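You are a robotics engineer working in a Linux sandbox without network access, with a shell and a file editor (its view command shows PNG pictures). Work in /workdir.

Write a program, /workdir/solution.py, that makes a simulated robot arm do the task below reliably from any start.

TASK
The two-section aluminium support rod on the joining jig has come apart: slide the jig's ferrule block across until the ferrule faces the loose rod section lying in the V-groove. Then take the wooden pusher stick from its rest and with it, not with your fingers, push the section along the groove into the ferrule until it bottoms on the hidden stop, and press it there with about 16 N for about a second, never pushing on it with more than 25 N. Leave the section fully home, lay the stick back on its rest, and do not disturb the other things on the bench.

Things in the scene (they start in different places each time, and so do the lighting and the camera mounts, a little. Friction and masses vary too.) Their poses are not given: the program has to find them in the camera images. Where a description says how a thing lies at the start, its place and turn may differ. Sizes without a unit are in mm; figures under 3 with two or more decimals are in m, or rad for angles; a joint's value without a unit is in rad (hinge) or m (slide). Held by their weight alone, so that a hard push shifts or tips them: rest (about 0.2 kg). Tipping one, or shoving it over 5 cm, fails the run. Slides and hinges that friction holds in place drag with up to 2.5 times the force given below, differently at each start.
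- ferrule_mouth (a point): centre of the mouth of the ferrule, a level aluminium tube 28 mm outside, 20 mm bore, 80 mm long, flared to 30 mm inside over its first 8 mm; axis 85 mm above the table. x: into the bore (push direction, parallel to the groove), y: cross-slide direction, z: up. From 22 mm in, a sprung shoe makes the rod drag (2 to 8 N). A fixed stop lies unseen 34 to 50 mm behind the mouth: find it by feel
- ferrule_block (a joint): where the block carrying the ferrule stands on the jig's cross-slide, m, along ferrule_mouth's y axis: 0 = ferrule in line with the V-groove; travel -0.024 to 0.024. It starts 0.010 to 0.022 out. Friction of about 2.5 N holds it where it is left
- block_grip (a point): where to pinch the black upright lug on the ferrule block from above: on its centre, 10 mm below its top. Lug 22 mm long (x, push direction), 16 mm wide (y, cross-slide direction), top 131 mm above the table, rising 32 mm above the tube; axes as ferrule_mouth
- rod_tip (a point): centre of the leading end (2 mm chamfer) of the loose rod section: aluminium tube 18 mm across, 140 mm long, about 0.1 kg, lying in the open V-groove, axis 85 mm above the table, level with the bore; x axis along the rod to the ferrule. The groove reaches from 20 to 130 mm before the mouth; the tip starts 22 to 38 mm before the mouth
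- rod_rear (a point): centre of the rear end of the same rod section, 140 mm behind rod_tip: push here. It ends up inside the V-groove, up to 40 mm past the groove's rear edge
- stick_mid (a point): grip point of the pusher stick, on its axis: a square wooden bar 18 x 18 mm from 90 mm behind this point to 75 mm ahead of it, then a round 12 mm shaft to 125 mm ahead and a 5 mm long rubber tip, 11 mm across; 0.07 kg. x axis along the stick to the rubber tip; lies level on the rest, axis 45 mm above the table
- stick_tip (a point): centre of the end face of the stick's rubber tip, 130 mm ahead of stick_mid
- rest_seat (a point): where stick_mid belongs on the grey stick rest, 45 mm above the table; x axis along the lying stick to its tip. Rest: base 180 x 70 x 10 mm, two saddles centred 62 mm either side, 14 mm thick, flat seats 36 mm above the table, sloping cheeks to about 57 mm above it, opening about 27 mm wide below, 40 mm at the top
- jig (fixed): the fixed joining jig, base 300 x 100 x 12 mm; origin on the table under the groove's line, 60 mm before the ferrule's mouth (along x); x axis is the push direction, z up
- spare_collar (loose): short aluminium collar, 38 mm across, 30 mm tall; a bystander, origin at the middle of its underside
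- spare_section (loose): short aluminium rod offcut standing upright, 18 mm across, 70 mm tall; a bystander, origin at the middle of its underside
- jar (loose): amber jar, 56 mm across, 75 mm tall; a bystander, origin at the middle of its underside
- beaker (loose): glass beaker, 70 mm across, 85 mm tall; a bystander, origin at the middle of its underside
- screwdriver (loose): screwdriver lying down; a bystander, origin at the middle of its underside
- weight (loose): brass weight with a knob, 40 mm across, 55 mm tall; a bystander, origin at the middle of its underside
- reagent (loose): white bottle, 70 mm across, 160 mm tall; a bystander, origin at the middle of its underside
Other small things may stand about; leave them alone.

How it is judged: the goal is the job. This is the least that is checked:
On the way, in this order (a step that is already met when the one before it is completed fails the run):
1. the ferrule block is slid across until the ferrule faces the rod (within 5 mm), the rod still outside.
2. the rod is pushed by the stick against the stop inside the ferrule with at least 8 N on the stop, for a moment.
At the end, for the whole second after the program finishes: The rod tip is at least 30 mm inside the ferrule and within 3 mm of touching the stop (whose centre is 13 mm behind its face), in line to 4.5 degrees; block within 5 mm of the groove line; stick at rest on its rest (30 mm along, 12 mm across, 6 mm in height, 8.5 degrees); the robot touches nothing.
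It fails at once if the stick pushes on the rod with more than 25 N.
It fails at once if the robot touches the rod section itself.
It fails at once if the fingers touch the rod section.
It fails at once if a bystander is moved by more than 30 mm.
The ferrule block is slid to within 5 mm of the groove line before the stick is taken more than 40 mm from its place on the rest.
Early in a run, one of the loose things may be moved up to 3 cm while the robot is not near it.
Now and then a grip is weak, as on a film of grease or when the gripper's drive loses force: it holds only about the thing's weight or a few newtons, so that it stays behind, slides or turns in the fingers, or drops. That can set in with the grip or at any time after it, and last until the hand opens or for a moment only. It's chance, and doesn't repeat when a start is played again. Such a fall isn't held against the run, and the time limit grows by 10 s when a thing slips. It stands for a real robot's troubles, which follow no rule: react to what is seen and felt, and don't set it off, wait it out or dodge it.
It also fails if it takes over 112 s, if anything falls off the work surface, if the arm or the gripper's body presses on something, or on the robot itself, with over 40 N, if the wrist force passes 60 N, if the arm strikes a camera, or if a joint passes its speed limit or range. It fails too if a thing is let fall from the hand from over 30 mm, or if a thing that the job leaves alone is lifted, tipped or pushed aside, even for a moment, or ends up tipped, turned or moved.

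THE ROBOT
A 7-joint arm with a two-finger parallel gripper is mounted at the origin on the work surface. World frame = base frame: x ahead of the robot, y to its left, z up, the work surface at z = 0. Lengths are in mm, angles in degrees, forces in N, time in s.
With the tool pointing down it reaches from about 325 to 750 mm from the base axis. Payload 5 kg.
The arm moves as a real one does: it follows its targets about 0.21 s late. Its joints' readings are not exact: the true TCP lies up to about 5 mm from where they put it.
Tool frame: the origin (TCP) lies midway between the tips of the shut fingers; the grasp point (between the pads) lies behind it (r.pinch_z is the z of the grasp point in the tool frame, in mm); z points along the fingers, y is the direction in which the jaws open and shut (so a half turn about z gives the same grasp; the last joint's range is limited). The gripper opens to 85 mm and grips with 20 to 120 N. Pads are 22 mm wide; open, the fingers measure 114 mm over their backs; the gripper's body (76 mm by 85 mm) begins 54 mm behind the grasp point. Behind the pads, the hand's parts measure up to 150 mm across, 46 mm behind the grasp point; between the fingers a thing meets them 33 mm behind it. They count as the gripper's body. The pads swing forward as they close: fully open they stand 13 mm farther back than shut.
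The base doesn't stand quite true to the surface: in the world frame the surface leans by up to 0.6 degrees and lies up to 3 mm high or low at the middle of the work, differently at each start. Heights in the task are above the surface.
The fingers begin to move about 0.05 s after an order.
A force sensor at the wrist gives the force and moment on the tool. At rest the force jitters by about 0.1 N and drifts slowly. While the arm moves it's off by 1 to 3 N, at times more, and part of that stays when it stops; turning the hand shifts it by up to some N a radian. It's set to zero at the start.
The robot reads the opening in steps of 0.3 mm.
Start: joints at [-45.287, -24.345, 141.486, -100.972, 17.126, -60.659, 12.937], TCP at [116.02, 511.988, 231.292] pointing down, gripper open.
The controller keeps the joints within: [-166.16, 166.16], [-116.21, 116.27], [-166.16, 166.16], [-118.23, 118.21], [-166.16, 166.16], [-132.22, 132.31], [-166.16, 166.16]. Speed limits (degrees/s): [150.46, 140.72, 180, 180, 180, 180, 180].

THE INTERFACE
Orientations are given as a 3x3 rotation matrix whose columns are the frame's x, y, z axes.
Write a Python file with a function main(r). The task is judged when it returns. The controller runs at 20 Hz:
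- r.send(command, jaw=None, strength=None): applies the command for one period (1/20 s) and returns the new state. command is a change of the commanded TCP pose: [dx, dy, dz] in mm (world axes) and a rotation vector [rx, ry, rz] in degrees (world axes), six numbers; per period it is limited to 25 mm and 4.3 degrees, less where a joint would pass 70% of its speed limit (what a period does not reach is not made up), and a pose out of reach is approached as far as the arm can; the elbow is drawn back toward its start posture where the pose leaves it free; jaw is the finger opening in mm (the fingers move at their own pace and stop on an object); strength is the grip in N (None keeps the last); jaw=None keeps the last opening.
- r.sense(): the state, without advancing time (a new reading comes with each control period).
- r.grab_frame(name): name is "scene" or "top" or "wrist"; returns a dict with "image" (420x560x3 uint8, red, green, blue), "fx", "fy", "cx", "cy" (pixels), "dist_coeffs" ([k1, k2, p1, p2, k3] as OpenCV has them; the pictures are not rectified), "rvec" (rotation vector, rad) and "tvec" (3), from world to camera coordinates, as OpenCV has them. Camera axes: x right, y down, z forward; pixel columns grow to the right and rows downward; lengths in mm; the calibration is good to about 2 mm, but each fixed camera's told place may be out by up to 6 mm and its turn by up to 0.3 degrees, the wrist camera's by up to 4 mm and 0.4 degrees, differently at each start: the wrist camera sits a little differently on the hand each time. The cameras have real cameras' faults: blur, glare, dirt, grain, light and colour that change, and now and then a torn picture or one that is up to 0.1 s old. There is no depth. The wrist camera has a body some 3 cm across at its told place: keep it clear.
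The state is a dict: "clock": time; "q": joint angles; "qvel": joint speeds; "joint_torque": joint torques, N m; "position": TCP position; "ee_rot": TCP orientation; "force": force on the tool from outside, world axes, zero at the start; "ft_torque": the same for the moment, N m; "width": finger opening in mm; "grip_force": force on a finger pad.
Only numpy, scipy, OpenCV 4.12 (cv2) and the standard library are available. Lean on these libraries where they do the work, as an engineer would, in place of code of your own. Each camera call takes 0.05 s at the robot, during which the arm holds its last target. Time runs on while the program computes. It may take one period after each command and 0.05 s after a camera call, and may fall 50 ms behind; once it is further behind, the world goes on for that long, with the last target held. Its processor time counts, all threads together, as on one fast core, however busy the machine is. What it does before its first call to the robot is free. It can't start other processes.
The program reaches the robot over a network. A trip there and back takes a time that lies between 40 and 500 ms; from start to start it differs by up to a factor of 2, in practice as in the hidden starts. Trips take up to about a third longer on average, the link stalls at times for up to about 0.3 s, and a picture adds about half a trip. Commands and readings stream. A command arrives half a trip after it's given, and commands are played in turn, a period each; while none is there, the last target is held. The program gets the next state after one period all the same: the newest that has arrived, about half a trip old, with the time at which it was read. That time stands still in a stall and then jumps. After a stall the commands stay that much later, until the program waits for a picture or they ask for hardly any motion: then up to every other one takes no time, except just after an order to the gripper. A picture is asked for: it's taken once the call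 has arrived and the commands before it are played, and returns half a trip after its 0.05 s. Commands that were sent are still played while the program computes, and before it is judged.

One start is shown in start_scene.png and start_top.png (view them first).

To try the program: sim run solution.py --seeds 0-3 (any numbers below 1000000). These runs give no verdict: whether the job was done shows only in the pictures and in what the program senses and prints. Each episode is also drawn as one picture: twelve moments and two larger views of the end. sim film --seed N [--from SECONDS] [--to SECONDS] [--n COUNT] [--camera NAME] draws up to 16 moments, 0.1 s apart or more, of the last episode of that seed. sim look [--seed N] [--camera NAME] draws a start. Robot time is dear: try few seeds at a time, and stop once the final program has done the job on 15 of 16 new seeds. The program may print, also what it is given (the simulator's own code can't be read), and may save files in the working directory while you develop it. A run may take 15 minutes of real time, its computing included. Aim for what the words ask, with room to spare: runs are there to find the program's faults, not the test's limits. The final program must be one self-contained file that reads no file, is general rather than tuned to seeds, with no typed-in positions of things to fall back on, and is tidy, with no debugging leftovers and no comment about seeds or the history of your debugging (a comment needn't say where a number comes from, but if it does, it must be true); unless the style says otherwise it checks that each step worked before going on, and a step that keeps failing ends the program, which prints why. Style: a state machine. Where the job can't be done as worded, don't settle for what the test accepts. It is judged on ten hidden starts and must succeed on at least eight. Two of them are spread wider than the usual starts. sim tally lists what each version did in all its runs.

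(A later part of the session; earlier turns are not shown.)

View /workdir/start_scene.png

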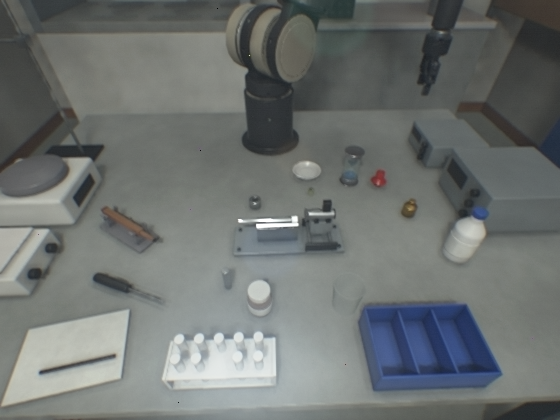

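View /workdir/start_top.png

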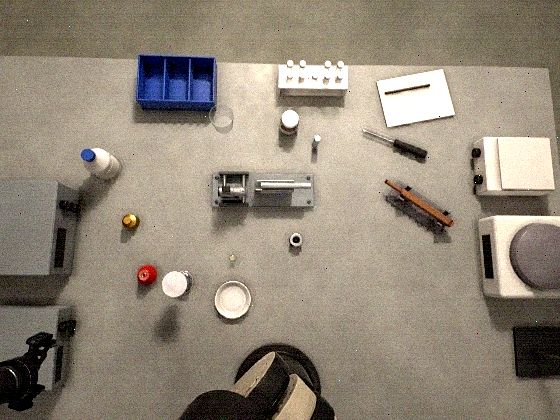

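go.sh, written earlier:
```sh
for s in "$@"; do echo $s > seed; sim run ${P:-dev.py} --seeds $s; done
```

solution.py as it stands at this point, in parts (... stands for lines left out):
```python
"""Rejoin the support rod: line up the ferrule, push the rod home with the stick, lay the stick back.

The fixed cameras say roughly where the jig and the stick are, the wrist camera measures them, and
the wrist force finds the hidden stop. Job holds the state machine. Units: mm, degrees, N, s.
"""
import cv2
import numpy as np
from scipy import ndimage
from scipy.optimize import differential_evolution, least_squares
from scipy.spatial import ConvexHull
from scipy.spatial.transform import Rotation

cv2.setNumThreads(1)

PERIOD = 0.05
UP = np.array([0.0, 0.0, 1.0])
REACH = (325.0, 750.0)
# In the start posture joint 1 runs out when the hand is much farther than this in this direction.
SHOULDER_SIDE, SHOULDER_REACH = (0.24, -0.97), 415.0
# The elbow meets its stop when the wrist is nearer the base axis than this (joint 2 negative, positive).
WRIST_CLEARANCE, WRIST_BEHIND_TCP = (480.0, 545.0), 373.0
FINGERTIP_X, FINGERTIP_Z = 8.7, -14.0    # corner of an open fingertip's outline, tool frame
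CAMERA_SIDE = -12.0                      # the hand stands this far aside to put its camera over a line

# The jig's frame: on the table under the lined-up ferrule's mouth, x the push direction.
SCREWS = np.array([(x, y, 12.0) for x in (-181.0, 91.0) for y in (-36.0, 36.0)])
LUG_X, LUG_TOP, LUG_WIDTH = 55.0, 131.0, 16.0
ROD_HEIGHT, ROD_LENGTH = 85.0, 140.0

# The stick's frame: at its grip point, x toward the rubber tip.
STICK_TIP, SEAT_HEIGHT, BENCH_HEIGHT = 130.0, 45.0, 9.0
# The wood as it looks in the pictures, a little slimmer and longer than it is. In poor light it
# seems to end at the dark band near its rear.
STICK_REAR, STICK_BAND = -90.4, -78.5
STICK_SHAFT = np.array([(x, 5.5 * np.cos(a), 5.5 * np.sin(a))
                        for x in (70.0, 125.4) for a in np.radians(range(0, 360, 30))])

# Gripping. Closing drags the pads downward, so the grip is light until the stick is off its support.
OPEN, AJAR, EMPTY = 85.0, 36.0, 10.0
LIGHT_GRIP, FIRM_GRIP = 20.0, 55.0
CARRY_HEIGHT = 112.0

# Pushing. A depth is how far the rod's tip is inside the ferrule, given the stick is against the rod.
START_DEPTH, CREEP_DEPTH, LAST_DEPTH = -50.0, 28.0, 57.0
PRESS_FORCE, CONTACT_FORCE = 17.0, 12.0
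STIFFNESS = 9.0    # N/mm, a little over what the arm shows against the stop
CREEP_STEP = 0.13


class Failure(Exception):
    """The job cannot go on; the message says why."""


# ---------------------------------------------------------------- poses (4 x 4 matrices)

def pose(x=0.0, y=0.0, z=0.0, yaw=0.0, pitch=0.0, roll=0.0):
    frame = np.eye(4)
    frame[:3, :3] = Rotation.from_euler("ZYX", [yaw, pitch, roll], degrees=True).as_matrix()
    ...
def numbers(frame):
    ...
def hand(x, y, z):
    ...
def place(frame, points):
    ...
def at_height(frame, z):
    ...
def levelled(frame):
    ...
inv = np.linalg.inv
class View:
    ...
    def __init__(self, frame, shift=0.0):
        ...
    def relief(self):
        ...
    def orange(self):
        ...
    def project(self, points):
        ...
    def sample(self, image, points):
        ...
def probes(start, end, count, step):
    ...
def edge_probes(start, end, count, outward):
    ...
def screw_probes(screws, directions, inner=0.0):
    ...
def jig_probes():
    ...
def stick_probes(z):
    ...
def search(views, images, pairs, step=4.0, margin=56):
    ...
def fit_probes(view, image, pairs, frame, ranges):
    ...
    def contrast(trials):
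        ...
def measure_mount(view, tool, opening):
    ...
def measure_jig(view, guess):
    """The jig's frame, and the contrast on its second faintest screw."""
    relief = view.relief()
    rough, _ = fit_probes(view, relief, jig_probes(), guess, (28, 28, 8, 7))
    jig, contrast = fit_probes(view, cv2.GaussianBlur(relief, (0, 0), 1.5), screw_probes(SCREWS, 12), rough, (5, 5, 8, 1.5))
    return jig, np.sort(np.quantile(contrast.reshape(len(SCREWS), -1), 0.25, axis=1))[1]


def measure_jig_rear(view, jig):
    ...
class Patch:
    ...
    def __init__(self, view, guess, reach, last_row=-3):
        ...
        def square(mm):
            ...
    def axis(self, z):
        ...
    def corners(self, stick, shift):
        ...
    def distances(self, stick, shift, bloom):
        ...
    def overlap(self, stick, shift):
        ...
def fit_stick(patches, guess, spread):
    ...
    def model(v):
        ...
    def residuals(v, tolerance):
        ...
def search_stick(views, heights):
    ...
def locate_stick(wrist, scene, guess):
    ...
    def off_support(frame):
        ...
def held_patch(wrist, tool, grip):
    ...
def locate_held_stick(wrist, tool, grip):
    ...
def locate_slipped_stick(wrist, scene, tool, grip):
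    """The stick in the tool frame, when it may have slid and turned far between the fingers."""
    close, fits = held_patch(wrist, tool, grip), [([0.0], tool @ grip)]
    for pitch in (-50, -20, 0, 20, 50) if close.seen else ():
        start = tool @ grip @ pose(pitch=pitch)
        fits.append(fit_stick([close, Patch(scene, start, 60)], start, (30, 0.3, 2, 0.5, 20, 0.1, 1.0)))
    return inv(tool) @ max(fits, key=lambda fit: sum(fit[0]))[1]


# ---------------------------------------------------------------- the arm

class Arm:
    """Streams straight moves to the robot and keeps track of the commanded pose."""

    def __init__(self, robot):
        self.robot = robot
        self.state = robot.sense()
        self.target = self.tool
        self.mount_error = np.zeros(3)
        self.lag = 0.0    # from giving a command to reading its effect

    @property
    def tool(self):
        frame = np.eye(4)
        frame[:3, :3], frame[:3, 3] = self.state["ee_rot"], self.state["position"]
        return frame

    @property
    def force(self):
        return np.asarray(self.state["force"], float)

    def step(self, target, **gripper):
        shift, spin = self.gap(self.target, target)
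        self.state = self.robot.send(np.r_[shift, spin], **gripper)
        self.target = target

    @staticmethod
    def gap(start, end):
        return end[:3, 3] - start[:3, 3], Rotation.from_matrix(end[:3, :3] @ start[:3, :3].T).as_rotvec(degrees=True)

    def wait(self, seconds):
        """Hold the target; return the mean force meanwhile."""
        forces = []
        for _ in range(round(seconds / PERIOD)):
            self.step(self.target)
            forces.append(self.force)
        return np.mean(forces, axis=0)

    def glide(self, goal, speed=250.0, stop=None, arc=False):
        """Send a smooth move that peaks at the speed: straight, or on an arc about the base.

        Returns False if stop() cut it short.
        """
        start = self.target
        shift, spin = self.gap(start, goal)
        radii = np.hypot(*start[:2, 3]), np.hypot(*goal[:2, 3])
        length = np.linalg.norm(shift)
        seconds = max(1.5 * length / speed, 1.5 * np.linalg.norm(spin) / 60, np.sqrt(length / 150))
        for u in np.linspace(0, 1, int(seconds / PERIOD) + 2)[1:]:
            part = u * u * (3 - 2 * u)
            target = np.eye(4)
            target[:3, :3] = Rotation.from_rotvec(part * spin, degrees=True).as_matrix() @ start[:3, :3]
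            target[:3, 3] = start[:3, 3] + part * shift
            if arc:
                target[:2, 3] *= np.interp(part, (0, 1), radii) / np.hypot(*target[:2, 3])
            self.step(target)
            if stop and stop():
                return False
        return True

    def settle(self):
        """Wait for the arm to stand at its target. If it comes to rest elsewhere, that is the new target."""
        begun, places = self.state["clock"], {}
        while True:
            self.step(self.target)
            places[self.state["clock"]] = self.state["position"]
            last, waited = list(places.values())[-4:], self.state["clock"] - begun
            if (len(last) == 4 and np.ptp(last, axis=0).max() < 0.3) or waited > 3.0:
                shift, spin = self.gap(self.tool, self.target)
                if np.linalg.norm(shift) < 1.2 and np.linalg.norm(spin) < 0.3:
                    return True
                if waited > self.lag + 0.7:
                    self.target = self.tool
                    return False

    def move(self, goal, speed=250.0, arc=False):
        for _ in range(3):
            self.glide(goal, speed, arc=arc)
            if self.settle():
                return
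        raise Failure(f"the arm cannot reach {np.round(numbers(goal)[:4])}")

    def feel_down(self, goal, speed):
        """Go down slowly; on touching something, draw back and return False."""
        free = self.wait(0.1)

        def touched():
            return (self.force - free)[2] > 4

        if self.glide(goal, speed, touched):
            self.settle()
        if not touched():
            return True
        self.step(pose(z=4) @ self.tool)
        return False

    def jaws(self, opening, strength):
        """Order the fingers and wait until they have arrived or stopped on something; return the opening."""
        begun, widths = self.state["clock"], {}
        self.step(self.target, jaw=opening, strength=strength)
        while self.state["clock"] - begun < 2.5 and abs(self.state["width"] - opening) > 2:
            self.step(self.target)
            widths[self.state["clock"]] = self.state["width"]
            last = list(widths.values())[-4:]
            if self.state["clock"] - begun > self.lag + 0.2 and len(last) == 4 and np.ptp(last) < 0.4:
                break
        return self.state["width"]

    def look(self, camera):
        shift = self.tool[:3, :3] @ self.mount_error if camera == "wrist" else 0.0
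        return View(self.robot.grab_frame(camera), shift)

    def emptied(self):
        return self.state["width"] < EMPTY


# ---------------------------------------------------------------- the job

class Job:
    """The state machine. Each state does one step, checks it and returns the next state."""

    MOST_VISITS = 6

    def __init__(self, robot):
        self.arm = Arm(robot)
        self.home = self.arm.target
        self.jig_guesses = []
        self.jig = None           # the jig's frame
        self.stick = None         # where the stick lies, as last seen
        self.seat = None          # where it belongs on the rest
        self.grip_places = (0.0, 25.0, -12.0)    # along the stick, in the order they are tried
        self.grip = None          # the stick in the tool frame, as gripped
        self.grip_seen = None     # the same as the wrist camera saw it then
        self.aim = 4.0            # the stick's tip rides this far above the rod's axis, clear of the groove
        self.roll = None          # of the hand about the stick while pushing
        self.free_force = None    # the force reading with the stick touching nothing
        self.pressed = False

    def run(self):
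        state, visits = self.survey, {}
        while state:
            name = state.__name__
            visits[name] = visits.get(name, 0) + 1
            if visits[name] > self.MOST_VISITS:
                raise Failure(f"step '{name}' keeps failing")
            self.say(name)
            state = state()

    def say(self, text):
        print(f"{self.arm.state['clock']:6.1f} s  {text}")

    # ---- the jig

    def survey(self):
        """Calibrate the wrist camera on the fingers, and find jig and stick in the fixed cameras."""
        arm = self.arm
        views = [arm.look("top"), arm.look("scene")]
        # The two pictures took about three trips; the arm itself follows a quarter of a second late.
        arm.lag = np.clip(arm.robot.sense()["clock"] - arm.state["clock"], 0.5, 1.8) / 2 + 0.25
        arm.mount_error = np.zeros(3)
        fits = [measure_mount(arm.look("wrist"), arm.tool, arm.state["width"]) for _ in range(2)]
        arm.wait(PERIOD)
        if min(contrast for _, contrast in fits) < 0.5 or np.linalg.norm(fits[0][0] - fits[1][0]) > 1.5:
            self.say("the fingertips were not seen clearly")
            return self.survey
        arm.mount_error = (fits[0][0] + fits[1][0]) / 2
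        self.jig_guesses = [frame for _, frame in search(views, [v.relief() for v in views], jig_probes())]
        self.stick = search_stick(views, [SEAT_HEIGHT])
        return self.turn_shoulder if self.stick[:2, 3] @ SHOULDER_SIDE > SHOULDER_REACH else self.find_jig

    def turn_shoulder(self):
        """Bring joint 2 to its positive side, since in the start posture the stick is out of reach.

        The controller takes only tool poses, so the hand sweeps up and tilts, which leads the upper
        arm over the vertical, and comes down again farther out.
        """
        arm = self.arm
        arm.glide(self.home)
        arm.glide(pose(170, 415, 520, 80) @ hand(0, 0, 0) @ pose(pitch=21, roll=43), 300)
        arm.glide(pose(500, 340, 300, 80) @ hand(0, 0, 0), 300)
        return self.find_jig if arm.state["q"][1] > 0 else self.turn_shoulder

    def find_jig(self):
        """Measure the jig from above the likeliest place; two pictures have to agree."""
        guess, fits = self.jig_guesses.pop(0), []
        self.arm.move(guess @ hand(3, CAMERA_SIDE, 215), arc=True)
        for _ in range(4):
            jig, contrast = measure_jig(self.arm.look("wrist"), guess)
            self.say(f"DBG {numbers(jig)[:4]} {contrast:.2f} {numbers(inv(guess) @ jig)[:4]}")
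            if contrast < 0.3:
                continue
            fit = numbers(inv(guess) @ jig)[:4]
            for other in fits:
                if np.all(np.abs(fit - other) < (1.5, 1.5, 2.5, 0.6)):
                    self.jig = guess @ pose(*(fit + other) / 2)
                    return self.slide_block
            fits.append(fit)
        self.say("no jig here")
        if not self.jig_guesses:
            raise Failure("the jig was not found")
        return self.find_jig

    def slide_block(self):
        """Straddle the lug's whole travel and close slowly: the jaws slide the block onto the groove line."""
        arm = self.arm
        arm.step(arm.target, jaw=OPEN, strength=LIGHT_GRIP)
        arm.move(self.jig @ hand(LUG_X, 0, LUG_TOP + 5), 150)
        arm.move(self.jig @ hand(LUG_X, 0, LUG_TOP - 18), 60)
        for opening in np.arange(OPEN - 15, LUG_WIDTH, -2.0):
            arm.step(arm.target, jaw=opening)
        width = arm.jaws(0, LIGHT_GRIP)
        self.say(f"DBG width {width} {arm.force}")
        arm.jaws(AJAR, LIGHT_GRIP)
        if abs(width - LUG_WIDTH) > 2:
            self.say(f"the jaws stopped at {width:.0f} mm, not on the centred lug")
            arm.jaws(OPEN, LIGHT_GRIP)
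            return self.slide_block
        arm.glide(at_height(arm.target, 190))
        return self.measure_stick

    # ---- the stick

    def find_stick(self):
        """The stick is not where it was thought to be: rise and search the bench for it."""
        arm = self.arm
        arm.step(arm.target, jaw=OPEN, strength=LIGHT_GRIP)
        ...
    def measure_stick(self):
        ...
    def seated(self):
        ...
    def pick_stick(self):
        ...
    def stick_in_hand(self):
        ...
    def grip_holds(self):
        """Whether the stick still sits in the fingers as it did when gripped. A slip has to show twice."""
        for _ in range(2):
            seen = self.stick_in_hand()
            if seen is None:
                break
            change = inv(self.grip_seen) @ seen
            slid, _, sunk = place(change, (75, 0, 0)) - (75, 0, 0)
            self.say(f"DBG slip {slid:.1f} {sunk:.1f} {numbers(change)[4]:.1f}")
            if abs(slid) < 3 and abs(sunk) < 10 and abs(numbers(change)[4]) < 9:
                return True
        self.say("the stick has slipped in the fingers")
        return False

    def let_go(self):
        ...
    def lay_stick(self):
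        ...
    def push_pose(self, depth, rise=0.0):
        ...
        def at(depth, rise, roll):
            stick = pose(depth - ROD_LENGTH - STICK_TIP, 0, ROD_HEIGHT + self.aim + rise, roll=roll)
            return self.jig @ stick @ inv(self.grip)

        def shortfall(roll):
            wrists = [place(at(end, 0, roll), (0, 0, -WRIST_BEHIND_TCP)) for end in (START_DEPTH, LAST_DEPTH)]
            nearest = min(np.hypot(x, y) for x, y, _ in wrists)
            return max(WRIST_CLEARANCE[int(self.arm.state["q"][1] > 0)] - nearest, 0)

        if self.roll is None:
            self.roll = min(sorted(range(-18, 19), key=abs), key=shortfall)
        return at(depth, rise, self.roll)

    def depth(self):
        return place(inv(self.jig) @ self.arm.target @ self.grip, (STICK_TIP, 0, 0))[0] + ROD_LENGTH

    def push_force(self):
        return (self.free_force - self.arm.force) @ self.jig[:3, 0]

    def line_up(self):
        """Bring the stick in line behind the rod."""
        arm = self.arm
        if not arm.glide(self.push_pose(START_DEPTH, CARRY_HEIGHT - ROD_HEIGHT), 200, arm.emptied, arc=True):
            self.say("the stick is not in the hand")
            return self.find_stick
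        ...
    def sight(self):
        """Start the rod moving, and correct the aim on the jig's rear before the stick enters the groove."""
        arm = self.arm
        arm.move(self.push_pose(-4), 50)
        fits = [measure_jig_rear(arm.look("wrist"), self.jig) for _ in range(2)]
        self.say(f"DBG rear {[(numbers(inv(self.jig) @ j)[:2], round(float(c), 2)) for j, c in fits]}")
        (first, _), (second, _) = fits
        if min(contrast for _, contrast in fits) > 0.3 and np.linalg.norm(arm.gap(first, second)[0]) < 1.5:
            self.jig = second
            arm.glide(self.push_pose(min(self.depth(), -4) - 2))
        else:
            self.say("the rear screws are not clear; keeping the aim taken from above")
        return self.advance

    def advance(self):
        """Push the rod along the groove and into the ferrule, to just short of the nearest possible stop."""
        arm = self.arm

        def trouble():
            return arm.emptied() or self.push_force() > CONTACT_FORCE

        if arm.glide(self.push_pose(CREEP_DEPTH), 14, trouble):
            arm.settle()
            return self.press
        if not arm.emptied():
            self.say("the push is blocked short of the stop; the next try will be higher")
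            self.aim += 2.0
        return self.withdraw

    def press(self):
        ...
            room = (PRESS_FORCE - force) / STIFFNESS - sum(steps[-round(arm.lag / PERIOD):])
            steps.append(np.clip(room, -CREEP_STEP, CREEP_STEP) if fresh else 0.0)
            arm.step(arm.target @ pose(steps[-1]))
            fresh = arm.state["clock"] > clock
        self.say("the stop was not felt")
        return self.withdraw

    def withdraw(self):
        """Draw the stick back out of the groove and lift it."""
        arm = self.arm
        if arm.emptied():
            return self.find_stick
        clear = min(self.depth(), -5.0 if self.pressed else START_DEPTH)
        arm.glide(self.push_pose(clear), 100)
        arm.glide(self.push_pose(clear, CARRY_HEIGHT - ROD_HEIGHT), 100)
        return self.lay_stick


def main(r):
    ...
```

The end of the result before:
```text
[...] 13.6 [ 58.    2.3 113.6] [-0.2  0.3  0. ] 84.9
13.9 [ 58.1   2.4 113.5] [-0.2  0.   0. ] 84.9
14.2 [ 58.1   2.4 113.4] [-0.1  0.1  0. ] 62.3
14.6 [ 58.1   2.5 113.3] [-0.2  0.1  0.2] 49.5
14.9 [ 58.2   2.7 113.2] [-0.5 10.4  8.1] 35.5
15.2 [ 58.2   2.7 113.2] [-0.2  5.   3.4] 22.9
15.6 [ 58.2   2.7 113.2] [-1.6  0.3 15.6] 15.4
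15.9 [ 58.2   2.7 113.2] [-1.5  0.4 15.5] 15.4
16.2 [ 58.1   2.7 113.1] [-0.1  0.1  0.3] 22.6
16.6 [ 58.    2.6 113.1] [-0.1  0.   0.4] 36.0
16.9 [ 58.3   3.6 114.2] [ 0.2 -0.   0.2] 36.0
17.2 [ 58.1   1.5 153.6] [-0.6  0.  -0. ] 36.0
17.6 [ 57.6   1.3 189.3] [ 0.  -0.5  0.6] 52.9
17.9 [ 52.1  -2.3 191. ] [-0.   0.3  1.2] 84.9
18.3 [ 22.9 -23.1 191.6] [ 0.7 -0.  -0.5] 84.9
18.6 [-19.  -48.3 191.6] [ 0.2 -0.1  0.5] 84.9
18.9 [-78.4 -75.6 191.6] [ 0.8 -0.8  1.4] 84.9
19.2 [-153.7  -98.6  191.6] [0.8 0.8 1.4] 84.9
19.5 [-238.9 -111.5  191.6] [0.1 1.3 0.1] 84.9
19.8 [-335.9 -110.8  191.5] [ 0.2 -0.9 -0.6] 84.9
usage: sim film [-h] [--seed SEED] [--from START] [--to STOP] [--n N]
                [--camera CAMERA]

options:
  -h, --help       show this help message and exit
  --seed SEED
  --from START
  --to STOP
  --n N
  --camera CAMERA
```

```bash
cd /workdir && python3 - <<'E'
import pickle,numpy as np,cv2
ims=[]
for seed in (8,11,5,9):
    fr,st,cm,ex=pickle.load(open(f'd/run_{seed}.pkl','rb'))
    ims.append(cv2.resize(fr[4][1]['image'][...,::-1],None,fx=1.5,fy=1.5,interpolation=cv2.INTER_CUBIC))
cv2.imwrite('m.png',np.vstack([np.hstack(ims[:2]),np.hstack(ims[2:])]))
from solution import *
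n,f,s=fr[4];v=View(f);T=np.eye(4);T[:3,:3]=s['ee_rot'];T[:3,3]=s['position'];print(place(inv(T),v.eye),(v.R@T[:3,:3]).round(2),f['fx'])
E
```

View /workdir/m.png

```text
[  69.29509729  -11.83577622 -142.12986266] [[-0.    1.   -0.  ]
 [-0.96 -0.   -0.27]
 [-0.27  0.    0.96]] 369.36666666666673
```

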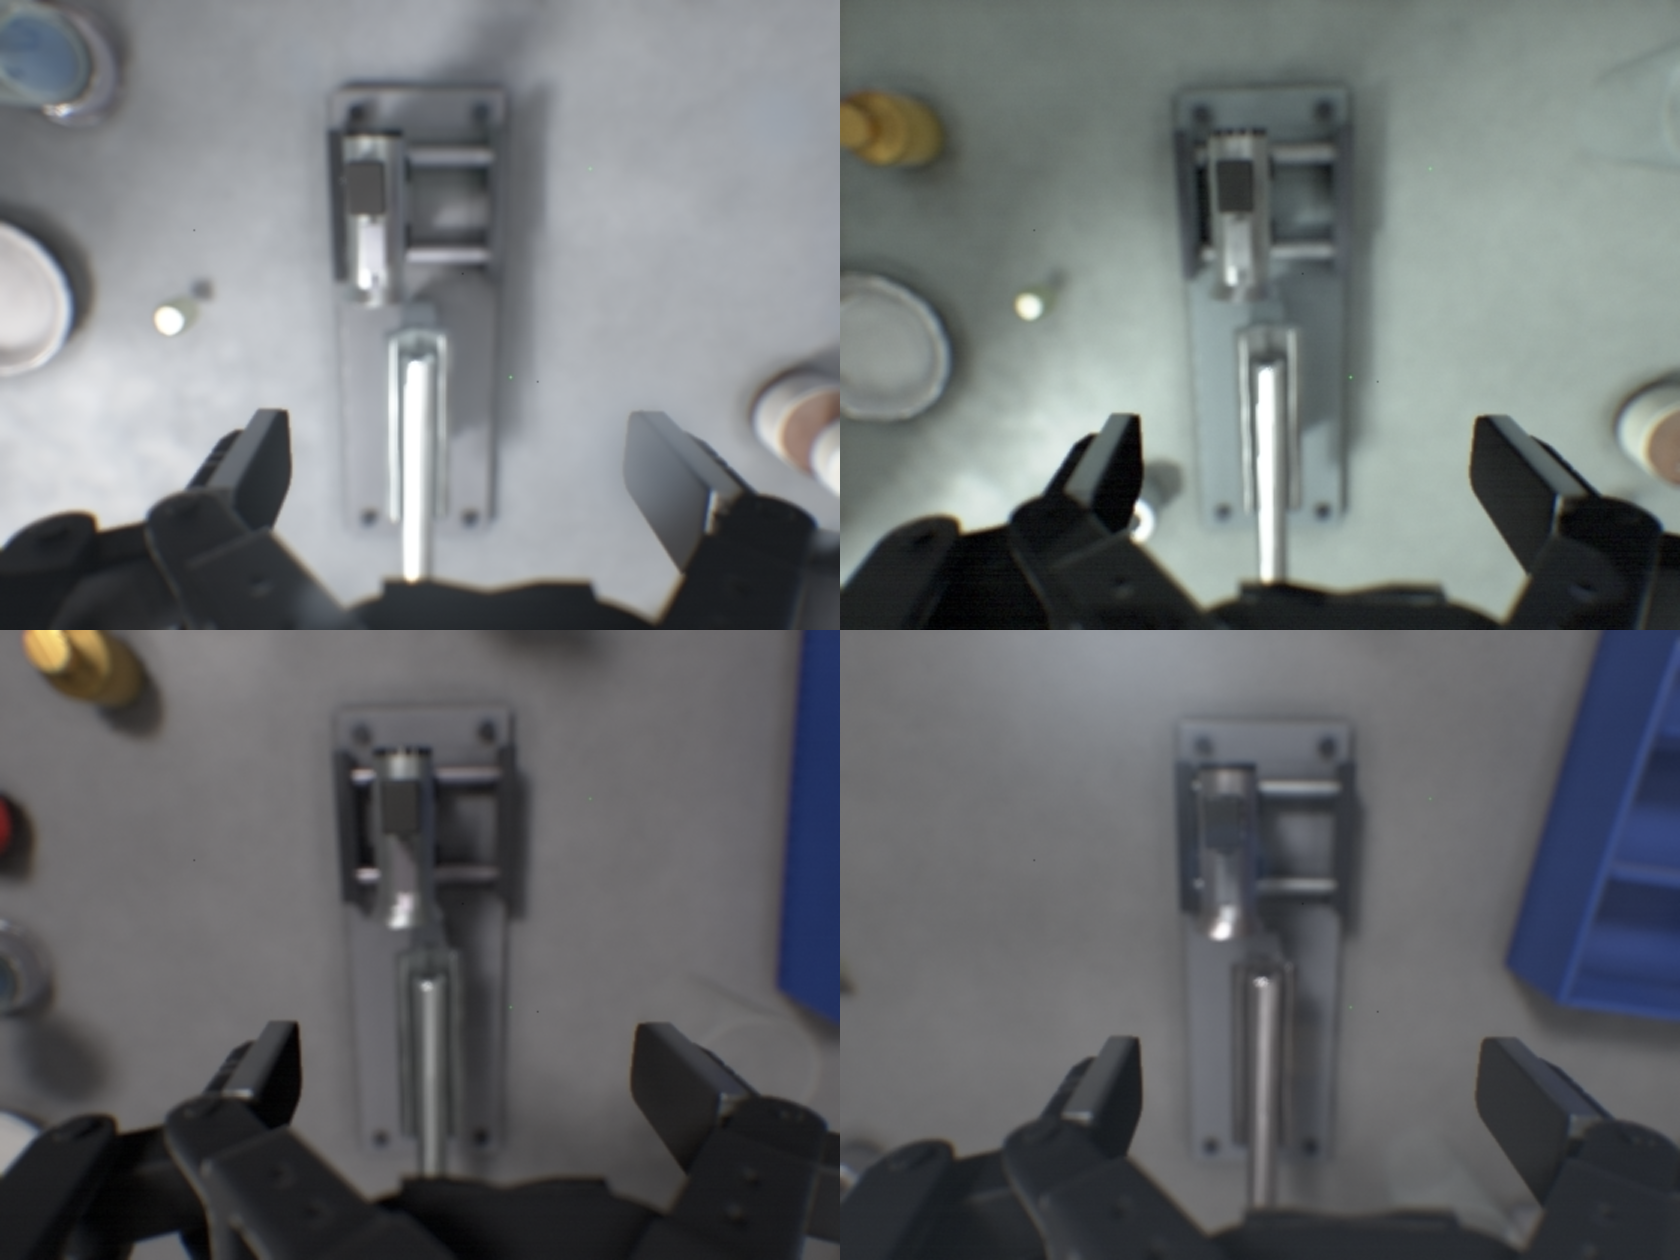

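```bash
cd /workdir && cat > devh.py <<'E'
# measures the block's residual offset against the slide's end stops
import sys; sys.path.insert(0,'/workdir')
import numpy as np, solution, dev
from solution import *
class J(solution.Job):
    def measure_stick(s):
        a=s.arm
        a.step(a.target,jaw=OPEN)
        a.move(s.jig@hand(-25,CAMERA_SIDE,160))
        a.look('wrist');a.look('wrist')
        a.move(s.jig@hand(LUG_X,0,150));a.move(s.jig@hand(LUG_X,0,LUG_TOP-18),60)
        free=a.wait(.2);a.jaws(0,20)
        Ji=inv(s.jig)
        for sg in (1,-1):
            a.glide(s.jig@hand(LUG_X,sg*20,LUG_TOP-18),60)
            log=[]
            for k in range(70):
                f=-sg*(a.force-free)@s.jig[:3,1];y=place(Ji,a.state['position'])[1]
                log.append((y,f))
                if f>13 and k>14: break
                a.step(s.jig@hand(LUG_X,sg*(20+.12*k),LUG_TOP-18))
            for k in range(10):
                a.step(a.target);log.append((place(Ji,a.state['position'])[1],-sg*(a.force-free)@s.jig[:3,1]))
            print(sg,' '.join(f'{y:.2f}:{f:.1f}' for y,f in log[12::2]))
solution.Job=J
main=dev.main
E
for s in 8 11 5 7 10; do cp d/run_$s.pkl d/old_$s.pkl; done; P=devh.py bash go.sh 8 11 5 7 10 2>&1 | grep -v -e survey -e find_jig
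```

```text
seed 8: ran (31.8 s, 1.5 s of it while the program computed)
  peaks (forces smoothed over 0.04 s; joint_speed as a share of its limit): {'wrist_N': 43.54, 'joint_speed': 0.22}
  printed:
       6.7 s  DBG [502.64 185.37   2.72  97.74] 0.97 [ 6.96 -3.58  2.72  0.24]
       6.7 s  DBG [502.74 185.36   2.71  97.73] 1.32 [ 6.94 -3.68  2.71  0.23]
       6.7 s  slide_block
      13.7 s  DBG width 15.444 [-3.09  0.39  7.66]
      14.9 s  measure_stick
    1 18.84:5.2 18.96:5.1 19.27:5.3 19.57:5.1 19.83:5.1 20.05:5.3 20.27:5.2 20.52:5.3 20.74:5.1 21.02:5.4 21.26:5.4 21.47:5.4 21.75:5.3 21.95:5.3 22.21:5.7 22.48:5.5 22.67:5.3 22.94:5.5 23.17:5.3 23.41:5.3 23.65:5.2 23.89:5.4 24.16:5.3 24.39:5.2 24.62:5.3 24.71:5.3 24.71:5.3 25.32:5.4 25.55:5.5 25.70:5.3 25.90:5.5 26.12:5.3 26.39:5.3 26.62:5.3
    -1 -20.08:5.1 -20.34:5.2 -20.65:5.2 -20.92:5.1 -21.14:5.2 -21.39:6.2 -21.39:7.8 -21.41:10.2 -21.43:12.3 -21.44:14.5 -21.46:16.8 -21.48:18.9 -21.49:20.9 -21.52:22.9
    mount [0.44 1.25 0.14] lag 0.6333500000000001 q4 -106.82536344605062
seed 8 drawn, picture: /workdir/pics/film_37_8.png
1 run
seed 11: ran (34.83 s, 1.57 s of it while the program computed)
  peaks (forces smoothed over 0.04 s; joint_speed as a share of its limit): {'wrist_N': 52.28, 'joint_speed': 0.38}
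  printed:
       1.8 s  turn_shoulder
       9.3 s  DBG [503.84 118.43  -1.23  76.71] 1.55 [10.17 -5.4  -1.23  1.71]
       9.3 s  DBG [503.95 118.42  -1.21  76.69] 1.47 [10.19 -5.5  -1.21  1.69]
       9.3 s  slide_block
      16.2 s  DBG width 15.444 [-2.93  0.75  7.49]
      17.4 s  measure_stick
    1 19.36:4.3 19.67:4.6 19.98:4.6 20.47:4.6 20.91:4.8 21.23:4.7 21.60:4.7 21.88:4.8 22.12:4.7 22.39:4.8 22.59:5.0 22.91:4.8 23.15:4.9 23.35:4.9 23.60:4.9 23.85:4.8 24.07:4.8 24.35:4.8 24.59:4.7 24.84:4.6 25.09:4.8 25.28:4.9 25.58:4.6 25.82:4.4 26.06:4.5 26.31:4.4 26.54:4.7 26.76:4.7 26.99:4.6 27.37:4.5 27.48:7.6 27.49:9.9 27.52:13.1 27.53:15.7
    -1 -18.27:4.9 -18.65:4.8 -19.07:4.5 -19.34:4.4 -19.58:4.5 -19.83:4.3 -20.09:4.4 -20.29:4.5 -20.56:4.4 -20.77:4.5 -20.81:7.9 -20.84:10.8 -20.86:13.0 -20.88:16.0 -20.89:18.9 -20.92:21.3 -20.92:23.8 -20.94:25.3
    mount [ 2.49 -1.18 -1.51] lag 0.62085 q4 -117.3960267894133
seed 11 drawn, picture: /workdir/pics/film_38_11.png
1 run
seed 5: ran (30.67 s, 1.38 s of it while the program computed)
  peaks (forces smoothed over 0.04 s; joint_speed as a share of its limit): {'wrist_N': 33.07, 'joint_speed': 0.23}
  printed:
       6.8 s  DBG [571.36 293.31   1.66  83.59] 1.74 [  8.28 -10.68   1.66  -1.41]
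       6.8 s  DBG [571.43 293.21   1.82  83.56] 1.65 [  8.18 -10.76   1.82  -1.44]
       6.8 s  slide_block
      13.4 s  DBG width 15.444 [-0.64  1.87  4.95]
      14.6 s  measure_stick
    1 19.06:2.9 19.28:3.0 19.60:3.0 19.87:2.8 20.12:3.1 20.35:2.8 20.62:2.8 20.85:2.9 21.07:3.0 21.32:2.6 21.58:2.8 21.81:2.8 22.06:3.0 22.36:2.8 22.58:2.9 22.79:2.8 23.08:2.8 23.33:2.7 23.56:2.9 23.85:2.8 24.10:2.8 24.32:2.8 24.55:3.1 24.82:3.0 25.08:3.0 25.35:3.2 25.58:3.2 25.84:3.2 26.08:3.0 26.44:3.0 26.72:3.1 26.77:6.5 26.76:8.0 26.77:8.8
    -1 -20.49:3.1 -20.73:3.0 -21.04:3.0 -21.24:3.1 -21.43:5.4 -21.43:7.0 -21.45:9.9 -21.47:11.9 -21.48:14.3 -21.50:16.4 -21.51:19.0 -21.51:20.8 -21.53:21.5
    mount [-3.48 -1.03 -2.12] lag 0.52915 q4 -100.99616814721732
seed 5 drawn, picture: /workdir/pics/film_39_5.png
1 run
seed 7: ran (32.72 s, 1.39 s of it while the program computed)
  peaks (forces smoothed over 0.04 s; joint_speed as a share of its limit): {'wrist_N': 44.05, 'joint_speed': 0.23}
  printed:
       7.4 s  DBG [540.14 110.     3.32  82.54] 1.98 [ 1.07 -8.07  3.32  0.04]
       7.4 s  DBG [540.2  110.     3.1   82.53] 2.14 [ 1.07 -8.13  3.1   0.03]
       7.4 s  slide_block
      14.1 s  DBG width 15.73 [-0.84 -0.34 16.13]
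      15.3 s  measure_stick
    1 18.91:4.6 19.03:4.8 19.26:4.8 19.59:4.8 19.81:4.8 20.07:4.6 20.31:4.7 20.52:4.8 20.77:5.0 21.06:4.8 21.29:4.9 21.52:5.0 21.78:5.0 22.02:5.1 22.26:4.9 22.50:4.9 22.71:5.0 22.98:4.9 23.17:5.0 23.45:4.9 23.73:4.9 23.95:4.7 24.18:4.6 24.42:4.7 24.64:4.9 24.89:5.0 25.16:5.0 25.39:5.0 25.60:5.1 25.69:9.5 25.71:11.5 25.73:14.3 25.74:16.7 25.76:18.9
    -1 -20.35:5.1 -20.57:5.2 -20.85:5.3 -21.11:5.5 -21.35:5.5 -21.58:5.6 -21.83:5.5 -21.98:5.5 -22.32:5.6 -22.52:6.1 -22.54:8.5 -22.56:11.2 -22.57:12.7 -22.57:15.4 -22.58:17.3 -22.61:19.8 -22.63:22.3 -22.64:23.4
    mount [-0.54  1.03  0.46] lag 0.6125 q4 -101.92173198738942
seed 7 drawn, picture: /workdir/pics/film_40_7.png
1 run
seed 10: ran (34.27 s, 1.46 s of it while the program computed)
  peaks (forces smoothed over 0.04 s; joint_speed as a share of its limit): {'wrist_N': 32.62, 'joint_speed': 0.35}
  printed:
       1.8 s  turn_shoulder
       8.6 s  DBG [600.15 196.31   2.32  79.86] 1.54 [ 3.35 -7.78  2.32 -2.64]
       8.6 s  DBG [600.14 196.13   2.05  79.84] 1.53 [ 3.17 -7.79  2.05 -2.66]
       8.6 s  slide_block
      15.5 s  DBG width 15.444 [-1.64  0.93  4.19]
      16.7 s  measure_stick
    1 19.34:3.7 19.65:3.6 19.98:3.6 20.28:3.5 20.51:3.6 20.74:3.5 20.98:3.6 21.21:3.6 21.21:3.6 21.64:3.5 21.91:3.8 22.04:3.9 22.22:3.8 22.41:3.6 22.63:3.5 22.88:3.5 23.11:3.6 23.38:3.7 23.60:3.6 23.84:3.7 24.06:3.8 24.32:3.6 24.48:6.8 24.49:8.9 24.53:12.8 24.55:15.6 24.57:19.4 24.61:22.7 24.61:24.8 24.63:26.8
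    -1 -20.13:2.5 -20.51:3.0 -20.84:2.8 -21.14:2.8 -21.45:3.1 -21.70:3.0 -22.01:3.0 -22.30:2.9 -22.45:3.0 -22.59:3.0 -22.72:3.0 -22.89:3.0 -23.08:3.2 -23.33:3.1 -23.55:3.1 -23.66:5.0 -23.68:6.5 -23.69:9.4 -23.72:11.9 -23.73:13.9 -23.75:16.6 -23.76:19.1 -23.77:21.4 -23.78:23.1
    mount [ 1.66  2.41 -2.43] lag 0.58335 q4 -102.67384053629603
seed 10 drawn, picture: /workdir/pics/film_41_10.png
1 run
```

```bash
cd /workdir && python3 - <<'E'
import pickle,numpy as np
from solution import *
np.set_printoptions(precision=1,suppress=True,linewidth=200)
for seed in (11,7):
    fr,st,cm,ex=pickle.load(open(f'd/run_{seed}.pkl','rb'));J=inv(ex['jig'])
    last=-1
    for s in st:
        if 21<s['clock'] and s['clock']-last>0.25:
            last=s['clock'];print(round(last,1),place(J,s['position']),J[:3,:3]@s['force'],round(s['width'],1),round(s['grip_force'],1))
E
```

```text
21.1 [  8.1  -7.2 156.3] [-0.4  0.6  0.3] 84.9 0.0
21.4 [ 48.8   0.9 150.2] [ 0.1  0.  -0. ] 84.9 0.0
21.6 [ 54.2  -0.  150.3] [-0.2  0.1  0.1] 84.9 0.0
21.9 [ 54.1  -0.8 150.8] [0.3 0.4 0.1] 84.9 0.0
22.2 [ 55.1   0.  150.3] [-0.2  0.   0.3] 84.9 0.0
22.4 [ 55.2   0.1 150.3] [-0.1 -0.1  0.2] 84.9 0.0
22.7 [ 55.1  -0.1 150.2] [-0.1 -0.1  0.2] 84.9 0.0
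23.0 [ 55.   -0.4 142.5] [-0.1  0.5  0.8] 84.9 0.0
23.3 [ 55.3   0.4 125.9] [ 0.  -0.  -0.1] 84.9 0.0
23.6 [ 55.4   0.5 114.8] [-0.   0.1  0. ] 84.9 0.0
23.9 [ 55.2  -0.2 113.7] [0.  0.1 0.3] 84.9 0.0
24.1 [ 55.2  -0.1 113.5] [-0.   0.1  0.1] 84.9 0.0
24.4 [ 55.3   0.1 113.3] [0.1 0.3 0.2] 84.4 0.0
24.8 [ 55.3   0.1 113.3] [-0.1  0.2  0.3] 40.9 0.0
25.1 [ 55.3   0.1 113.3] [-1.7  3.4 14.8] 15.4 25.7
25.3 [ 55.3   0.1 113.3] [-1.7  3.3 14.9] 15.4 25.7
25.6 [ 55.3   0.3 113.2] [-5.7 -4.7 24.8] 15.4 27.1
25.9 [ 55.3  11.  113.3] [-1.1 -5.3 10. ] 15.4 25.1
26.2 [ 55.3  18.9 113.4] [  2.8  -4.4 -21. ] 15.4 21.0
26.4 [ 55.3  20.  113.3] [-0.8 -4.4  5.2] 15.4 24.6
26.7 [ 55.3  21.1 113.3] [-0.1 -4.5  3.1] 15.4 24.4
27.0 [ 55.3  22.  113.2] [ 0.6 -4.7  2.2] 15.4 24.3
27.3 [ 55.3  22.7 113.3] [ 1.3 -4.7  1.5] 15.4 24.2
27.6 [ 55.3  23.5 113.2] [ 1.8 -4.8  0.4] 15.4 24.1
27.9 [ 55.3  24.2 113.2] [ 1.9 -4.8  0.5] 15.4 24.0
28.2 [ 55.3  24.9 113.2] [ 1.9 -4.6  0.5] 15.4 24.0
28.5 [ 55.3  25.6 113.2] [ 2.1 -4.4  0.5] 15.4 24.0
28.8 [ 55.3  26.3 113.2] [ 2.1 -4.3  0.4] 15.4 24.0
29.0 [ 55.3  27.  113.2] [ 2.  -4.5  0.2] 15.4 24.0
29.3 [ 55.3  27.5 113.2] [ 2.2 -7.5 -3.6] 15.4 23.5
29.6 [ 55.3  27.5 113.3] [  3.2 -15.6 -13.5] 15.4 22.2
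29.9 [ 55.3  27.6 113.3] [  3.3 -16.8 -11.6] 15.4 22.4
30.2 [ 55.3  27.5 113.3] [  2.   -9.6 -11.5] 15.4 22.4
30.5 [ 55.3  21.4 113.2] [-0.8  5.7  4.4] 15.4 24.5
30.8 [ 55.3   6.5 113.2] [-7.1  5.9 16.8] 15.4 26.4
31.1 [ 55.3  -9.3 113.2] [-9.2  5.6 27.6] 15.4 27.7
31.4 [ 55.2 -17.5 113.3] [-9.9  5.  31.6] 15.4 28.3
31.6 [ 55.2 -18.9 113.3] [-5.   4.9 23. ] 15.4 27.1
31.9 [ 55.2 -19.7 113.3] [-4.7  4.6 23.1] 15.4 27.1
32.2 [ 55.2 -20.4 113.3] [-4.9  4.6 22.9] 15.4 27.1
32.5 [ 55.2 -20.8 113.3] [-5.5  9.1 27.2] 15.4 27.8
32.8 [ 55.2 -20.9 113.2] [-6.3 16.1 34.6] 15.4 29.0
33.1 [ 55.2 -20.9 113.2] [-7.3 24.  41.9] 15.4 30.4
21.0 [ 55.6   0.  138. ] [0.3 0.1 0.2] 84.9 0.0
21.3 [ 54.9   0.1 123.7] [ 0.1 -0.1 -0.2] 84.9 0.0
21.6 [ 54.9   0.1 114.1] [ 0.2  0.1 -0.3] 84.9 0.0
21.9 [ 55.5  -0.  113.4] [ 0.2 -0.1 -0. ] 84.9 0.0
22.2 [ 55.4   0.1 113.3] [ 0.1  0.  -0.1] 84.9 0.0
22.4 [ 55.5   0.1 113.2] [ 0.1 -0.3  0. ] 79.5 0.0
22.7 [ 55.3   0.  113.1] [ 0.2 -0.1 -0.1] 35.8 0.0
23.0 [ 55.2  -0.  113.1] [ 1.7  3.2 14.1] 15.4 24.1
23.3 [ 55.2  -0.  113.1] [ 1.7  3.4 17.4] 15.4 24.5
23.6 [ 55.3   0.4 113. ] [ 7.6 -5.8 32.2] 15.4 26.2
23.9 [ 55.3  14.  113.1] [ 2.9 -5.9 -3.9] 15.4 21.5
24.2 [ 55.4  18.9 113. ] [ 4.8 -4.9  5.5] 15.4 22.8
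24.4 [ 55.4  19.6 113. ] [ 5.6 -4.9  6.5] 15.4 22.9
24.7 [ 55.4  20.3 113. ] [ 5.7 -4.8  7. ] 15.4 22.9
25.0 [ 55.4  20.9 113. ] [ 5.8 -5.   6.9] 15.4 22.9
25.3 [ 55.4  21.7 113. ] [ 5.9 -5.   6.9] 15.4 22.9
25.6 [ 55.4  22.4 113. ] [ 5.9 -5.   7.3] 15.4 22.9
25.9 [ 55.4  23.1 113. ] [ 6.1 -5.   6.6] 15.4 22.9
26.2 [ 55.4  23.8 113. ] [ 6.2 -4.8  6.3] 15.4 22.9
26.5 [ 55.4  24.5 113. ] [ 6.3 -4.9  6.2] 15.4 22.8
26.7 [ 55.4  25.2 113. ] [ 6.2 -5.1  5.9] 15.4 22.8
27.0 [ 55.4  25.7 113. ] [ 6.  -8.1  3. ] 15.4 22.3
27.3 [ 55.4  25.7 113. ] [  5.1 -14.4  -2.3] 15.4 21.6
27.5 [ 55.4  25.8 113.1] [  4.5 -19.5  -7.9] 15.4 21.0
27.8 [ 55.4  25.8 113. ] [  5.  -19.8  -7.3] 15.4 21.1
28.1 [ 55.4  25.7 113.1] [  4.9 -10.4 -17.9] 15.4 19.8
28.4 [ 55.4  19.  113.1] [0.9 6.  4.1] 15.4 23.7
28.7 [ 55.3   2.2 113.1] [ 1.9  6.8 13.2] 15.4 24.9
29.0 [ 55.2 -13.3 113.2] [ 3.   6.1 23.9] 15.4 26.0
29.3 [ 55.1 -20.  113.2] [ 4.1  5.1 24.2] 15.4 26.0
29.5 [ 55.1 -20.7 113.3] [ 1.8  5.1 16.8] 15.4 25.1
29.8 [ 55.1 -21.3 113.3] [ 1.6  5.4 17.1] 15.4 25.2
30.0 [ 55.1 -22.  113.3] [ 1.7  5.4 17. ] 15.4 25.2
30.3 [ 55.1 -22.5 113.3] [ 1.9  7.8 19.5] 15.4 25.6
30.6 [ 55.1 -22.6 113.2] [ 1.9 14.4 25.2] 15.4 26.8
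30.9 [ 55.1 -22.6 113.2] [ 1.7 21.1 31.2] 15.4 28.4
```

```bash
cd /workdir && cp solution.py sol_v11.py && for s in 8 11 5 7 10; do cp d/run_$s.pkl d/home_$s.pkl; done && python3 - <<'E'
import re
s=open('solution.py').read()
def rep(a,b):
    global s
    assert s.count(a)==1,(s.count(a),a)
    s=s.replace(a,b)
def between(a,b,new):
    global s
    i=s.index(a);j=s.index(b,i);s=s[:i]+new+s[j:]
s=re.sub(r'\n +self\.say\(f"DBG.*','',s)
rep('''The fixed cameras say roughly where the jig and the stick are, the wrist camera measures them, and
the wrist force finds the hidden stop. Job holds the state machine. Units: mm, degrees, N, s.''',
'''The fixed cameras say roughly where the jig and the stick are, and the wrist camera measures them.
The wrist force finds the end of the cross-slide, which gives the groove line, and the hidden stop.
Job holds the state machine. Units: mm, degrees, N, s.''')
rep('UP = np.array([0.0, 0.0, 1.0])\n','')
rep('LUG_X, LUG_TOP, LUG_WIDTH = 55.0, 131.0, 16.0\n','LUG_X, LUG_TOP, LUG_WIDTH = 55.0, 131.0, 16.0\nSLIDE_END = 24.0\n')
rep('OPEN, AJAR, EMPTY = 85.0, 36.0, 10.0','OPEN, AJAR, NARROW, EMPTY = 85.0, 36.0, 28.0, 10.0')
between('START_DEPTH, CREEP_DEPTH','\n\nclass Failure','''START_DEPTH, SIGHT_DEPTH, CREEP_DEPTH = -50.0, -4.0, 3.0
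STOP_DEPTHS = 29.0, 57.0    # the stop is accepted between these
AIM = 3.0                   # the stick's tip rides this far above the rod's axis, clear of the groove
PRESS_FORCE, CONTACT_FORCE = 16.5, 11.0
STIFFNESS = 9.0             # N/mm, a little over what the arm shows against the stop
CREEP_STEP = 0.14
''')
rep('''    jig, contrast = fit_probes(view, cv2.GaussianBlur(relief, (0, 0), 1.5), screw_probes(SCREWS, 12), rough, (5, 5, 8, 1.5))
''','''    smooth = cv2.GaussianBlur(relief, (0, 0), 1.5)
    jig, contrast = fit_probes(view, smooth, screw_probes(SCREWS, 12), rough, (5, 5, 8, 1.5))
''')
rep('Streams straight moves to','Streams moves to')
rep('''        self.lag = 0.0    # from giving a command to reading its effect
''','''        self.lag = 0.0      # from giving a command to reading its effect
        self.sent = []      # the commanded positions, one for each period
        self.fresh = True   # False while the link stalls
''')
rep('''        self.state = self.robot.send(np.r_[shift, spin], **gripper)
        self.target = target
''','''        before, self.state = self.state, self.robot.send(np.r_[shift, spin], **gripper)
        self.fresh = self.state["clock"] > before["clock"]
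        self.target = target
        self.sent.append(target[:3, 3])
''')
rep('''    def feel_down(self''','''    def creep(self, way, free):
        """Creep along a unit vector for one period, toward the pressing force; return the resistance.

        free is the force reading out of contact. No more travel is ever on its way to the arm than
        the missing force leaves room for.
        """
        missing = PRESS_FORCE - (free - self.force) @ way
        on_its_way = (self.sent[-1] - self.sent[-1 - round(self.lag / PERIOD)]) @ way
        step = np.clip(missing / STIFFNESS - on_its_way, -CREEP_STEP * (missing < 0), CREEP_STEP)
        self.step(pose(*way * step * self.fresh) @ self.target)
        return (free - self.force) @ way

    def feel(self, way, free, travel):
        """Creep at most this far; return whether something stands in the way."""
        end = self.target[:3, 3] @ way + travel
        while self.target[:3, 3] @ way < end:
            if self.creep(way, free) > CONTACT_FORCE:
                return True
        return False

    def feel_down(self''')
rep('''        self.jig = None           # the jig's frame
''','''        self.jig = None           # the jig's frame
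        self.line = None          # y of the groove line in that frame, as felt at the block
''')
rep('''        self.aim = 4.0            # the stick's tip rides this far above the rod's axis, clear of the groove
''','')
rep('''        self.pressed = False
''','''        self.reached = -np.inf    # the rod is known to be at least this deep
        self.pressed = False
''')
rep('''                    return self.slide_block
            fits.append''','''                    return self.find_slide_end
            fits.append''')
between('    def slide_block','    # ---- the stick','''    def at_lug(self, y, rise=0.0):
        return self.jig @ hand(LUG_X, y, LUG_TOP - 18 + rise)

    def find_slide_end(self):
        """Sweep the block to the end of its slide with one finger, and take the groove line from there.

        The camera's line can be 3 mm out, and the rod then catches where the flare meets the bore.
        """
        arm = self.arm
        arm.step(arm.target, jaw=OPEN, strength=LIGHT_GRIP)
        arm.move(self.at_lug(0, rise=23), 150)
        arm.move(self.at_lug(0), 60)
        free, face = arm.wait(0.1), SLIDE_END - LUG_WIDTH / 2
        for y, opening in np.linspace((0, OPEN), (face + NARROW / 2 - 5, NARROW), 32):
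            arm.step(self.at_lug(y), jaw=opening)
        if not arm.feel(self.jig[:3, 1], free, 14):
            self.say("the end of the slide was not felt")
            arm.glide(self.at_lug(0, rise=40), 60)
            self.jig_guesses.insert(0, self.jig)
            return self.find_jig
        self.line = place(inv(self.jig), arm.state["position"])[1] - arm.state["width"] / 2 - face
        return self.slide_block

    def slide_block(self):
        """Bring the hand to the groove line and close the jaws slowly, which centres the lug between them."""
        arm = self.arm
        arm.glide(self.at_lug(self.line), 40)
        arm.wait(0.2)
        for opening in np.arange(NARROW, LUG_WIDTH, -1.5):
            arm.step(arm.target, jaw=opening)
        width = arm.jaws(0, LIGHT_GRIP)
        offset = place(inv(self.jig), arm.state["position"])[1] - self.line
        arm.jaws(AJAR, LIGHT_GRIP)
        arm.glide(at_height(arm.target, 190))
        if abs(width - LUG_WIDTH) > 1.5 or abs(offset) > 1:
            self.say(f"the lug is not centred: jaws at {width:.1f} mm, {offset:.1f} mm off the line")
            return self.find_slide_end
        return self.measure_stick

''')
rep('abs(sunk) < 10 and abs(numbers(change)[4]) < 9','abs(sunk) < 12 and abs(numbers(change)[4]) < 10')
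rep('ROD_HEIGHT + self.aim + rise','ROD_HEIGHT + AIM + rise')
rep('''            wrists = [place(at(end, 0, roll), (0, 0, -WRIST_BEHIND_TCP)) for end in (START_DEPTH, LAST_DEPTH)]
''','''            ends = START_DEPTH, STOP_DEPTHS[1]
            wrists = [place(at(end, 0, roll), (0, 0, -WRIST_BEHIND_TCP)) for end in ends]
''')
rep('''    def push_force(self):
        return (self.free_force - self.arm.force) @ self.jig[:3, 0]

''','')
rep('arm.move(self.push_pose(-4), 50)','arm.move(self.push_pose(SIGHT_DEPTH), 50)')
rep('min(self.depth(), -4) - 2','min(self.depth(), SIGHT_DEPTH) - 2')
rep('''        return self.advance
''','''        return self.push
''')
between('    def advance','    def withdraw','''    def push(self):
        """Creep into the ferrule until the stop is felt, checking the grip on the way."""
        arm, way = self.arm, self.jig[:3, 0]
        arm.glide(self.push_pose(CREEP_DEPTH), 20)
        if self.reached > CREEP_DEPTH + 10:
            if not arm.feel(way, self.free_force, 13):
                arm.glide(self.push_pose(max(self.depth(), self.reached - 5)), 25)
        while not arm.feel(way, self.free_force, 13):
            if not self.grip_holds():
                return self.withdraw
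            self.reached = self.depth()
            if self.reached > STOP_DEPTHS[1]:
                self.say("the stop was not felt")
                self.reached = -np.inf
                return self.withdraw
        if self.depth() < STOP_DEPTHS[0]:
            self.say(f"the push is blocked {self.depth():.0f} mm in, short of the stop")
            return self.withdraw
        return self.press

    def press(self):
        """Hold the pressing force for a second."""
        arm = self.arm
        begun = held_since = arm.state["clock"]
        contact = self.depth()
        while arm.state["clock"] - begun < 6 and self.depth() < contact + 4:
            force = arm.creep(self.jig[:3, 0], self.free_force)
            if abs(force - PRESS_FORCE) > 1.5:
                held_since = arm.state["clock"]
            elif arm.state["clock"] - held_since > 1.0 - arm.lag / 2:
                self.say(f"pressed with {force:.1f} N, {self.depth() - force / STIFFNESS:.0f} mm in")
                self.pressed = True
                return self.withdraw
        self.say("the force did not hold")
        return self.push if self.grip_holds() else self.withdraw

''')
open('solution.py','w').write(s)
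E
grep -n "def push(self" -A24 solution.py
```

```text
804:    def push(self):
805-        """Creep into the ferrule until the stop is felt, checking the grip on the way."""
806-        arm, way = self.arm, self.jig[:3, 0]
807-        arm.glide(self.push_pose(CREEP_DEPTH), 20)
808-        if self.reached > CREEP_DEPTH + 10:
809-            if not arm.feel(way, self.free_force, 13):
810-                arm.glide(self.push_pose(max(self.depth(), self.reached - 5)), 25)
811-        while not arm.feel(way, self.free_force, 13):
812-            if not self.grip_holds():
813-                return self.withdraw
814-            self.reached = self.depth()
815-            if self.reached > STOP_DEPTHS[1]:
816-                self.say("the stop was not felt")
817-                self.reached = -np.inf
818-                return self.withdraw
819-        if self.depth() < STOP_DEPTHS[0]:
820-            self.say(f"the push is blocked {self.depth():.0f} mm in, short of the stop")
821-            return self.withdraw
822-        return self.press
823-
824-    def press(self):
825-        """Hold the pressing force for a second."""
826-        arm = self.arm
827-        begun = held_since = arm.state["clock"]
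828-        contact = self.depth()
```

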